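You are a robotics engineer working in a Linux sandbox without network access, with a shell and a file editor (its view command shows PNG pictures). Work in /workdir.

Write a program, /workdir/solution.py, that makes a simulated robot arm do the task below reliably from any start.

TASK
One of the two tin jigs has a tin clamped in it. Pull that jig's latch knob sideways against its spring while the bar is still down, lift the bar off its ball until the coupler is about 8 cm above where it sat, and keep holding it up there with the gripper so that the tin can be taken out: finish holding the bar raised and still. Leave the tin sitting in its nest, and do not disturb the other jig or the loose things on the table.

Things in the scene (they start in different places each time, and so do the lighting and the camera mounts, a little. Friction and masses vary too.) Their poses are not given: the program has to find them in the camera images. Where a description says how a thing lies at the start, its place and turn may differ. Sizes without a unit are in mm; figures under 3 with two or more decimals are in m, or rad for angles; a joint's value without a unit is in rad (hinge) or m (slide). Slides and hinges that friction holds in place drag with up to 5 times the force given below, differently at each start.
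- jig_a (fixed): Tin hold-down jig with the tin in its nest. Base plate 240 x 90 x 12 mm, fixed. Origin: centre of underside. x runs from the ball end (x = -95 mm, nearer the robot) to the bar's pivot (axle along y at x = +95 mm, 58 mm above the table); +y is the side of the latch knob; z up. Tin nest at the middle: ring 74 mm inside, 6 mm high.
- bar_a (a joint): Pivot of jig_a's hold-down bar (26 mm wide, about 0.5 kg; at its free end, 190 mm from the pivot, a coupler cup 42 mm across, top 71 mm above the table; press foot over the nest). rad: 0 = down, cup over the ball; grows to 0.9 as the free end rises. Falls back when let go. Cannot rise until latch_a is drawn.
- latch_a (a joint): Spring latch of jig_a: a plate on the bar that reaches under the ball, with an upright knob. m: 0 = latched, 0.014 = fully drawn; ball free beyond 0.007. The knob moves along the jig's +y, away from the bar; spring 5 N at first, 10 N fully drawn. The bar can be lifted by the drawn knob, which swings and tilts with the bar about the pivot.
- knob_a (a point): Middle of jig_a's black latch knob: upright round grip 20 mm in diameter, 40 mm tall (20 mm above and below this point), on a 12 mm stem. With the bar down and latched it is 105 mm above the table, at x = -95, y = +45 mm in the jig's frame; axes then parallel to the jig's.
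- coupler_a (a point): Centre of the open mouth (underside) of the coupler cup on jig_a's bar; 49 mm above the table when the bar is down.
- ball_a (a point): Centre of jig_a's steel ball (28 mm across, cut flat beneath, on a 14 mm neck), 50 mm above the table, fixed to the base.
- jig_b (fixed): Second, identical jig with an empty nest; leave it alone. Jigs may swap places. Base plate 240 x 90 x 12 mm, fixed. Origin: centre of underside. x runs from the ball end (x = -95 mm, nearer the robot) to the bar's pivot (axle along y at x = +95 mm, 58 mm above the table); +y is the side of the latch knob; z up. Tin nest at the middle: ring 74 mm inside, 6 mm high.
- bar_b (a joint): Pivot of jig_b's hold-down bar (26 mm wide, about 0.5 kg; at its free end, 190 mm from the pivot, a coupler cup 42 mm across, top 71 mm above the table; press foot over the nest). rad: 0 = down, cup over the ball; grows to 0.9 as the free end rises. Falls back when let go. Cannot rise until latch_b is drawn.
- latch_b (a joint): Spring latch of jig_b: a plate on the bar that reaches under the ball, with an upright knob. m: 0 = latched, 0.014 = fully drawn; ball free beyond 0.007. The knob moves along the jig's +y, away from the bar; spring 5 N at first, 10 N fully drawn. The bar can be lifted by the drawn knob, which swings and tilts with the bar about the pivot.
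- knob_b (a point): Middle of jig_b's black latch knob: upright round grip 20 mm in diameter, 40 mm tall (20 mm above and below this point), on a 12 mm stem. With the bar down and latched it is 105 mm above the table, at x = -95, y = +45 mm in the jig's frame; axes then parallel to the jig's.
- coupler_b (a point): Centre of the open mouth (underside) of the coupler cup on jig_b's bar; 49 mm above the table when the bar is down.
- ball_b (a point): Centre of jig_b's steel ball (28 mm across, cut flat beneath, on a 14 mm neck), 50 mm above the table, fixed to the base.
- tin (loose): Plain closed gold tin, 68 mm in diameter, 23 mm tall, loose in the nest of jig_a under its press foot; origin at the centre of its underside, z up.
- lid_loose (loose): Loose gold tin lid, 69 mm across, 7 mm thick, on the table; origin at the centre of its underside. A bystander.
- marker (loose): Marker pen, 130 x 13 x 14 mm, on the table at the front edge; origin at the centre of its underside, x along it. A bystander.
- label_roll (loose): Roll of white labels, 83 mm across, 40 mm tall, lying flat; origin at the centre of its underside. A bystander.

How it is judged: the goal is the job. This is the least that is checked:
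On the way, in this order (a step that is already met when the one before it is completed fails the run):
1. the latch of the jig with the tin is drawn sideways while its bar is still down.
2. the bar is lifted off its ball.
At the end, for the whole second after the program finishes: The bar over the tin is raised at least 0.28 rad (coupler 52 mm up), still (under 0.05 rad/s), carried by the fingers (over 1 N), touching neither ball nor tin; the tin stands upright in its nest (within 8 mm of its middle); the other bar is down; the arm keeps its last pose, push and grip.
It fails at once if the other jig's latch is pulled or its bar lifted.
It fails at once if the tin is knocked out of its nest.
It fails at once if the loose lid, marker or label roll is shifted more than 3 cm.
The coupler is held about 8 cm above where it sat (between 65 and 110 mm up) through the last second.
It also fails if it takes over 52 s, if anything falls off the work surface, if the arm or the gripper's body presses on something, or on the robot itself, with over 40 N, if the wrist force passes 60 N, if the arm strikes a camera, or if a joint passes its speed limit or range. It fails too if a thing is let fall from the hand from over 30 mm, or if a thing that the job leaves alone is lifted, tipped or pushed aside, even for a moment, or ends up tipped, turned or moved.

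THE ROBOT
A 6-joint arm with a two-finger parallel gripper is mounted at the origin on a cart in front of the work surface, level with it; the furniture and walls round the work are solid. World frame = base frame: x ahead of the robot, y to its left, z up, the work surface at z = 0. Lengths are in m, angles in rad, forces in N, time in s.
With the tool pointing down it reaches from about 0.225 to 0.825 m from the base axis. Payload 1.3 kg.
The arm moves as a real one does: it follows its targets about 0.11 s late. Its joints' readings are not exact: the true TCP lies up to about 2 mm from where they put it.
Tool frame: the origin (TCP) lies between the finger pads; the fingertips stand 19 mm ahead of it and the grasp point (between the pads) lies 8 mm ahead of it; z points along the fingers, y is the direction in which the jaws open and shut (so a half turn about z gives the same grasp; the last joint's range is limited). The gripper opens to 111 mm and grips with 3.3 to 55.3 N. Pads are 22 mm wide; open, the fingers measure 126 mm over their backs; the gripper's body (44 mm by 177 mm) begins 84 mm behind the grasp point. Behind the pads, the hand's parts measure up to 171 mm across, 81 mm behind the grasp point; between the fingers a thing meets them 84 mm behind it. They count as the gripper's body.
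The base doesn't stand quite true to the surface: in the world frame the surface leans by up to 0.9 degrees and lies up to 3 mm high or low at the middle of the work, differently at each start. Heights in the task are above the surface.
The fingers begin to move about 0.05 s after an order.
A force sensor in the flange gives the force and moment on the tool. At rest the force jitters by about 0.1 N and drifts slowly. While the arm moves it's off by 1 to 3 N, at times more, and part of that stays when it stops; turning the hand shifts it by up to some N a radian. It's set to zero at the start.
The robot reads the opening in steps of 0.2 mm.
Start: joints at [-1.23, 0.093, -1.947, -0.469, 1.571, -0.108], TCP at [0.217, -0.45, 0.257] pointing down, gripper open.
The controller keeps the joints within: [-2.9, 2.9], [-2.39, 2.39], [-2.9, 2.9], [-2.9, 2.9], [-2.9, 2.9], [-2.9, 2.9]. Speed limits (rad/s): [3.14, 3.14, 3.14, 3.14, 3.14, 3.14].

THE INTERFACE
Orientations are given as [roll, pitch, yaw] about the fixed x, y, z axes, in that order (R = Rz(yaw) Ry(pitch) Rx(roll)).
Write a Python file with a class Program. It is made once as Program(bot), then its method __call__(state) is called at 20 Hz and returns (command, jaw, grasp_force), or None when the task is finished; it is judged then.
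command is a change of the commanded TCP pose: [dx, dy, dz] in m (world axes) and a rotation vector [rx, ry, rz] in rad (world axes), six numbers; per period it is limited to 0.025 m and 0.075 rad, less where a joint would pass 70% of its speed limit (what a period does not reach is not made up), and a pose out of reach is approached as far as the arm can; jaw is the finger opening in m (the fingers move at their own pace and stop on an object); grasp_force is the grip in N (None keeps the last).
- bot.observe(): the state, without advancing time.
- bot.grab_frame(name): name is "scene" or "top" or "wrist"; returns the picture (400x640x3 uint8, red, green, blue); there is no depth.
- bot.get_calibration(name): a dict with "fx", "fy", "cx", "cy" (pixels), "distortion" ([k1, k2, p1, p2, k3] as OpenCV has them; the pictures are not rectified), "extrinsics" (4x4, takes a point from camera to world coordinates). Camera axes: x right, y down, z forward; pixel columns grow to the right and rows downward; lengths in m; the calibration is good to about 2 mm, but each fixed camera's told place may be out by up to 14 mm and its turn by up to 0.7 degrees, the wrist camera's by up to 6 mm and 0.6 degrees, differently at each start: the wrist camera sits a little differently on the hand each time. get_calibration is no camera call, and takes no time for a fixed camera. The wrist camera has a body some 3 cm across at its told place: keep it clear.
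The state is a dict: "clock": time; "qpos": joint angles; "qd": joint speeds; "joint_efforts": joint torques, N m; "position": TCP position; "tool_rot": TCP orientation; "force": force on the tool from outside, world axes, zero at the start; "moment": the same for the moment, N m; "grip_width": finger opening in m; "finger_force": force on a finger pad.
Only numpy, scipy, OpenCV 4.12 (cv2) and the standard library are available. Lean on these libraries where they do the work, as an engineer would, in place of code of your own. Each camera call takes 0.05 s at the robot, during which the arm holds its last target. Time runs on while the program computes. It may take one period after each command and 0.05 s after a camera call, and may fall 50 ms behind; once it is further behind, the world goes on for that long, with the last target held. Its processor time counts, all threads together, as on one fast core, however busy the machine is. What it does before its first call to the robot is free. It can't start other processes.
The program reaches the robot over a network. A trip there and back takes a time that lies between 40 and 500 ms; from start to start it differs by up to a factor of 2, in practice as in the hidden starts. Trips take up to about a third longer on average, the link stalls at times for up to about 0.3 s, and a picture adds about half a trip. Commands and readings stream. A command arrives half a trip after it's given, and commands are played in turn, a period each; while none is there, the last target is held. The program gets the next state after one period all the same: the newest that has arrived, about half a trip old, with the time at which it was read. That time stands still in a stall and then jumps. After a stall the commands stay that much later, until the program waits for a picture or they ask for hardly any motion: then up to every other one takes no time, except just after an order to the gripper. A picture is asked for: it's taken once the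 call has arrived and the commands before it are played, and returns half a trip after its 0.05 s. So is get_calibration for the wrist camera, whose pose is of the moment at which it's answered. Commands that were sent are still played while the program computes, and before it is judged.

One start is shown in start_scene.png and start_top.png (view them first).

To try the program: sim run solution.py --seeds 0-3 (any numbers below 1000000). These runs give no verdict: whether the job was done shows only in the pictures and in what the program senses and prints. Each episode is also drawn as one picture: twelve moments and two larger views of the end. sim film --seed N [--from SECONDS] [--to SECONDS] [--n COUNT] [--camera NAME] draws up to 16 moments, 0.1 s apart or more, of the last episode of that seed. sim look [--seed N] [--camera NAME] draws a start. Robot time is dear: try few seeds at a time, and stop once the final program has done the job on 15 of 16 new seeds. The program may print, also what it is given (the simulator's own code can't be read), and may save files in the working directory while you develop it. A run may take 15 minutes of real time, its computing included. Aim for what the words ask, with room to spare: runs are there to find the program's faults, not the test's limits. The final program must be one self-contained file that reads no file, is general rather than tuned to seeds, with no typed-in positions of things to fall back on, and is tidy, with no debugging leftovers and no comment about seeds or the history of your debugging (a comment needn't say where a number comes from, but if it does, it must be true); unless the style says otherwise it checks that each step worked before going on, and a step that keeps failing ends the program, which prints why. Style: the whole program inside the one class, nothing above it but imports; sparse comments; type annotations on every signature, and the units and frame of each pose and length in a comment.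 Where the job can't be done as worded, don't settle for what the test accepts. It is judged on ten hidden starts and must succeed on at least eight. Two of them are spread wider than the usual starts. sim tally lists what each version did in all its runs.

View /workdir/start_scene.png

View /workdir/start_top.png

```bash
cd /workdir; ls -la; sim --help; sim run --help; sim look --help; sim film --help; nproc; python3 -V
```

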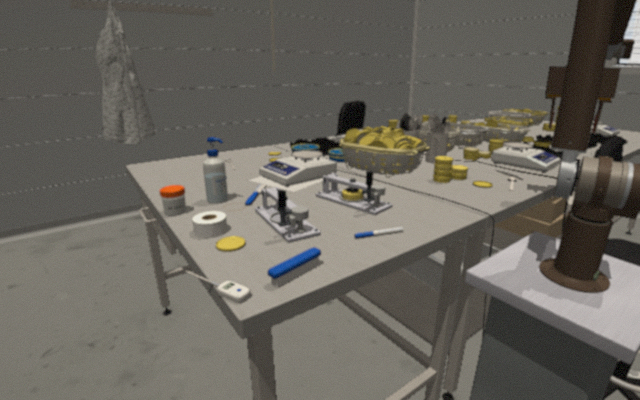

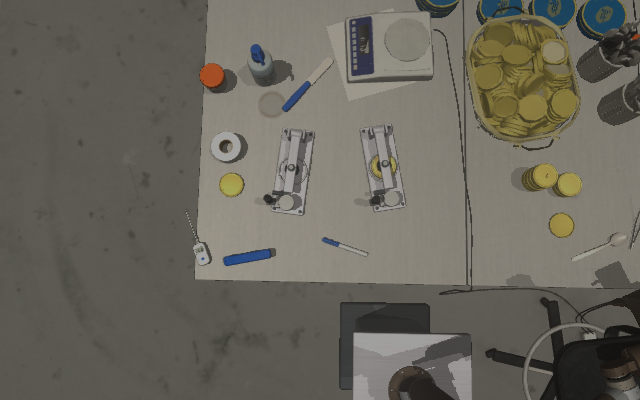

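```text
total 704
drwxr-xr-x  3 agent agent   4096 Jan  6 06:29 .
drwxr-xr-x 23 root  root    4096 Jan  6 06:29 ..
drwxr-xr-x  2 agent agent   4096 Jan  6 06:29 pics
-rw-r--r--  1 agent agent 433899 Jan  1  1970 start_scene.png
-rw-r--r--  1 agent agent 272324 Jan  1  1970 start_top.png
usage: sim [-h] {run,look,film,tally} ...

positional arguments:
  {run,look,film,tally}

options:
  -h, --help            show this help message and exit
usage: sim run [-h] [--seeds SEEDS] [--film] program

positional arguments:
  program

options:
  -h, --help     show this help message and exit
  --seeds SEEDS
  --film
usage: sim look [-h] [--seed SEED] [--camera CAMERA]

options:
  -h, --help       show this help message and exit
  --seed SEED
  --camera CAMERA
usage: sim film [-h] [--seed SEED] [--from START] [--to STOP] [--n N]
                [--camera CAMERA]

options:
  -h, --help       show this help message and exit
  --seed SEED
  --from START
  --to STOP
  --n N
  --camera CAMERA
4
Python 3.13.15
```

```bash
cd /workdir; for s in 0 1 2 3; do sim look --seed $s --camera top; done; sim look --seed 0 --camera wrist; ls -la pics; python3 -c "
import cv2
a=cv2.imread('start_top.png');print(a.shape)
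cv2.imwrite('z.png',cv2.resize(a[100:240,240:440],None,fx=6,fy=6,interpolation=cv2.INTER_CUBIC))
a=cv2.imread('start_scene.png')
cv2.imwrite('z2.png',cv2.resize(a[150:260,230:410],None,fx=6,fy=6,interpolation=cv2.INTER_CUBIC))"
```

View /workdir/z.png

View /workdir/z2.png

```text
picture: /workdir/pics/look_1.png
picture: /workdir/pics/look_2.png
picture: /workdir/pics/look_3.png
picture: /workdir/pics/look_4.png
picture: /workdir/pics/look_5.png
total 1428
drwxr-xr-x 2 agent agent   4096 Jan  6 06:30 .
drwxr-xr-x 3 agent agent   4096 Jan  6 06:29 ..
-rw-r--r-- 1 agent agent 284282 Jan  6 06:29 look_1.png
-rw-r--r-- 1 agent agent 283203 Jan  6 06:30 look_2.png
-rw-r--r-- 1 agent agent 287657 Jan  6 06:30 look_3.png
-rw-r--r-- 1 agent agent 287318 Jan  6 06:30 look_4.png
-rw-r--r-- 1 agent agent 297727 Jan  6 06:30 look_5.png
(400, 640, 3)
```

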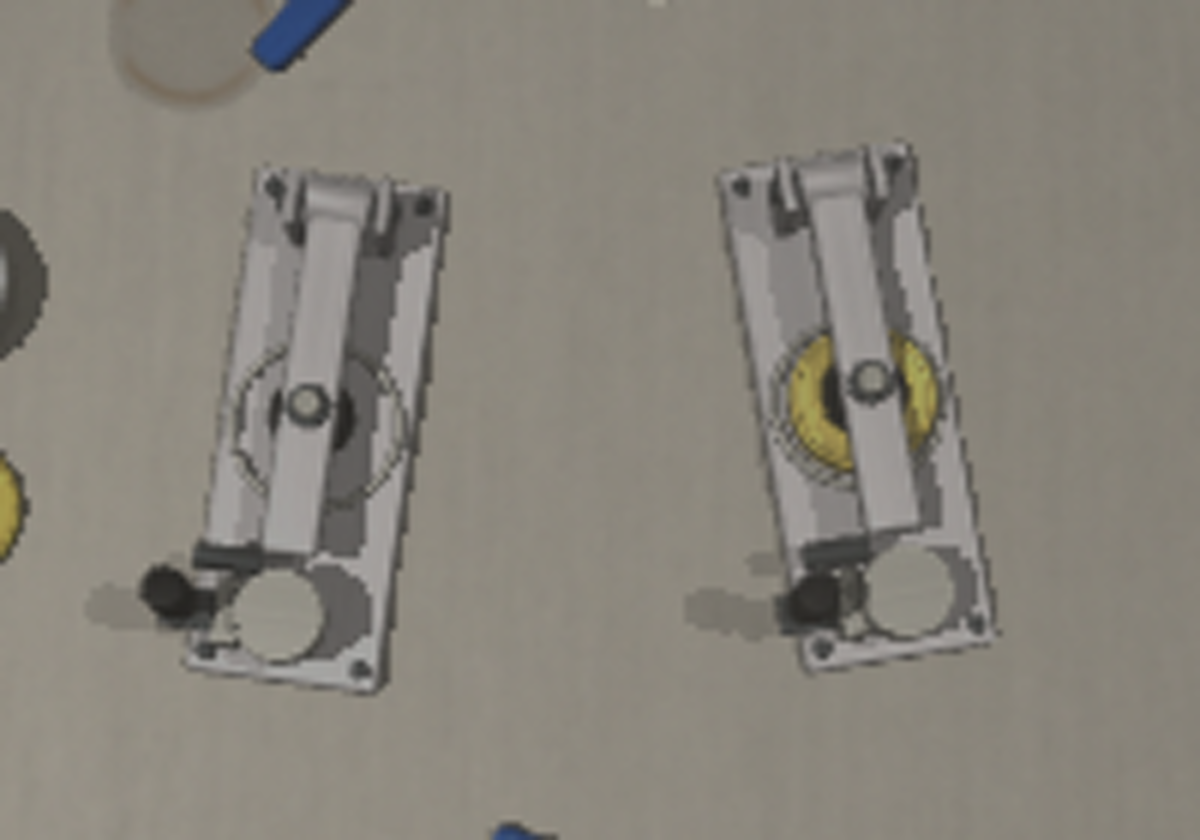

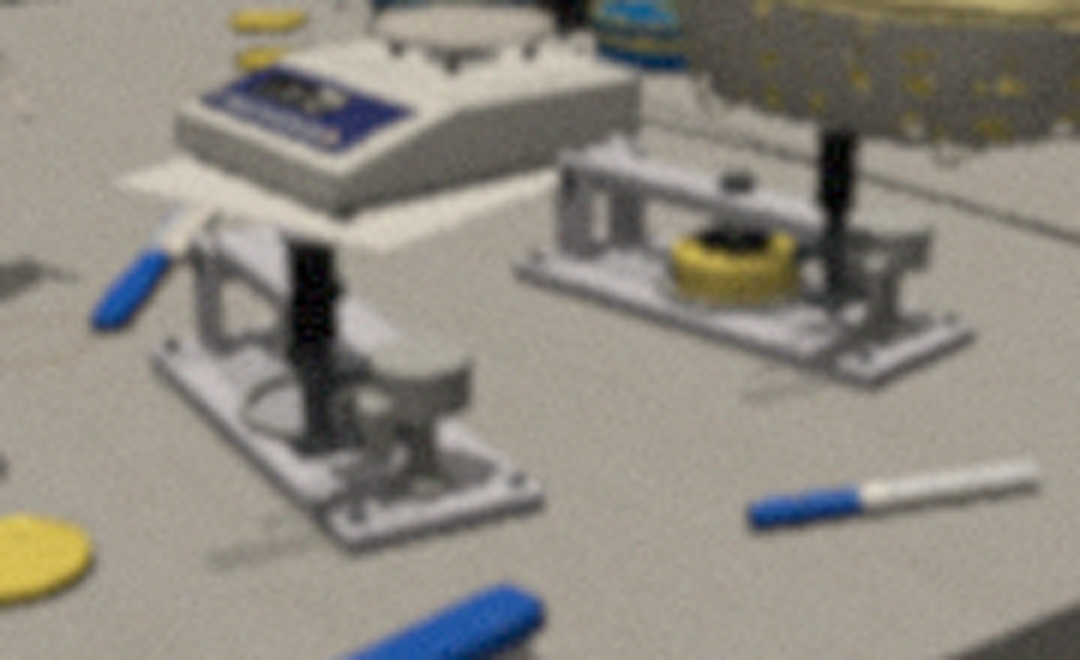

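```bash
cd /workdir; for s in 4 5 6 7 8 9 10 11; do sim look --seed $s --camera top; done; python3 -c "
import cv2,numpy as np
ims=[cv2.imread(f'pics/look_{i}.png') for i in [1,2,3,4,6,7,8,9,10,11,12,13]]
print(ims[0].shape)
ims=[cv2.resize(a[60:300,170:490],None,fx=1.5,fy=1.5) for a in ims]
cv2.imwrite('z.png',np.vstack([np.hstack(ims[i:i+4]) for i in (0,4,8)]))"
```

View /workdir/z.png

View /workdir/pics/look_5.png

```text
picture: /workdir/pics/look_6.png
picture: /workdir/pics/look_7.png
picture: /workdir/pics/look_8.png
picture: /workdir/pics/look_9.png
picture: /workdir/pics/look_10.png
picture: /workdir/pics/look_11.png
picture: /workdir/pics/look_12.png
picture: /workdir/pics/look_13.png
(400, 640, 3)
```

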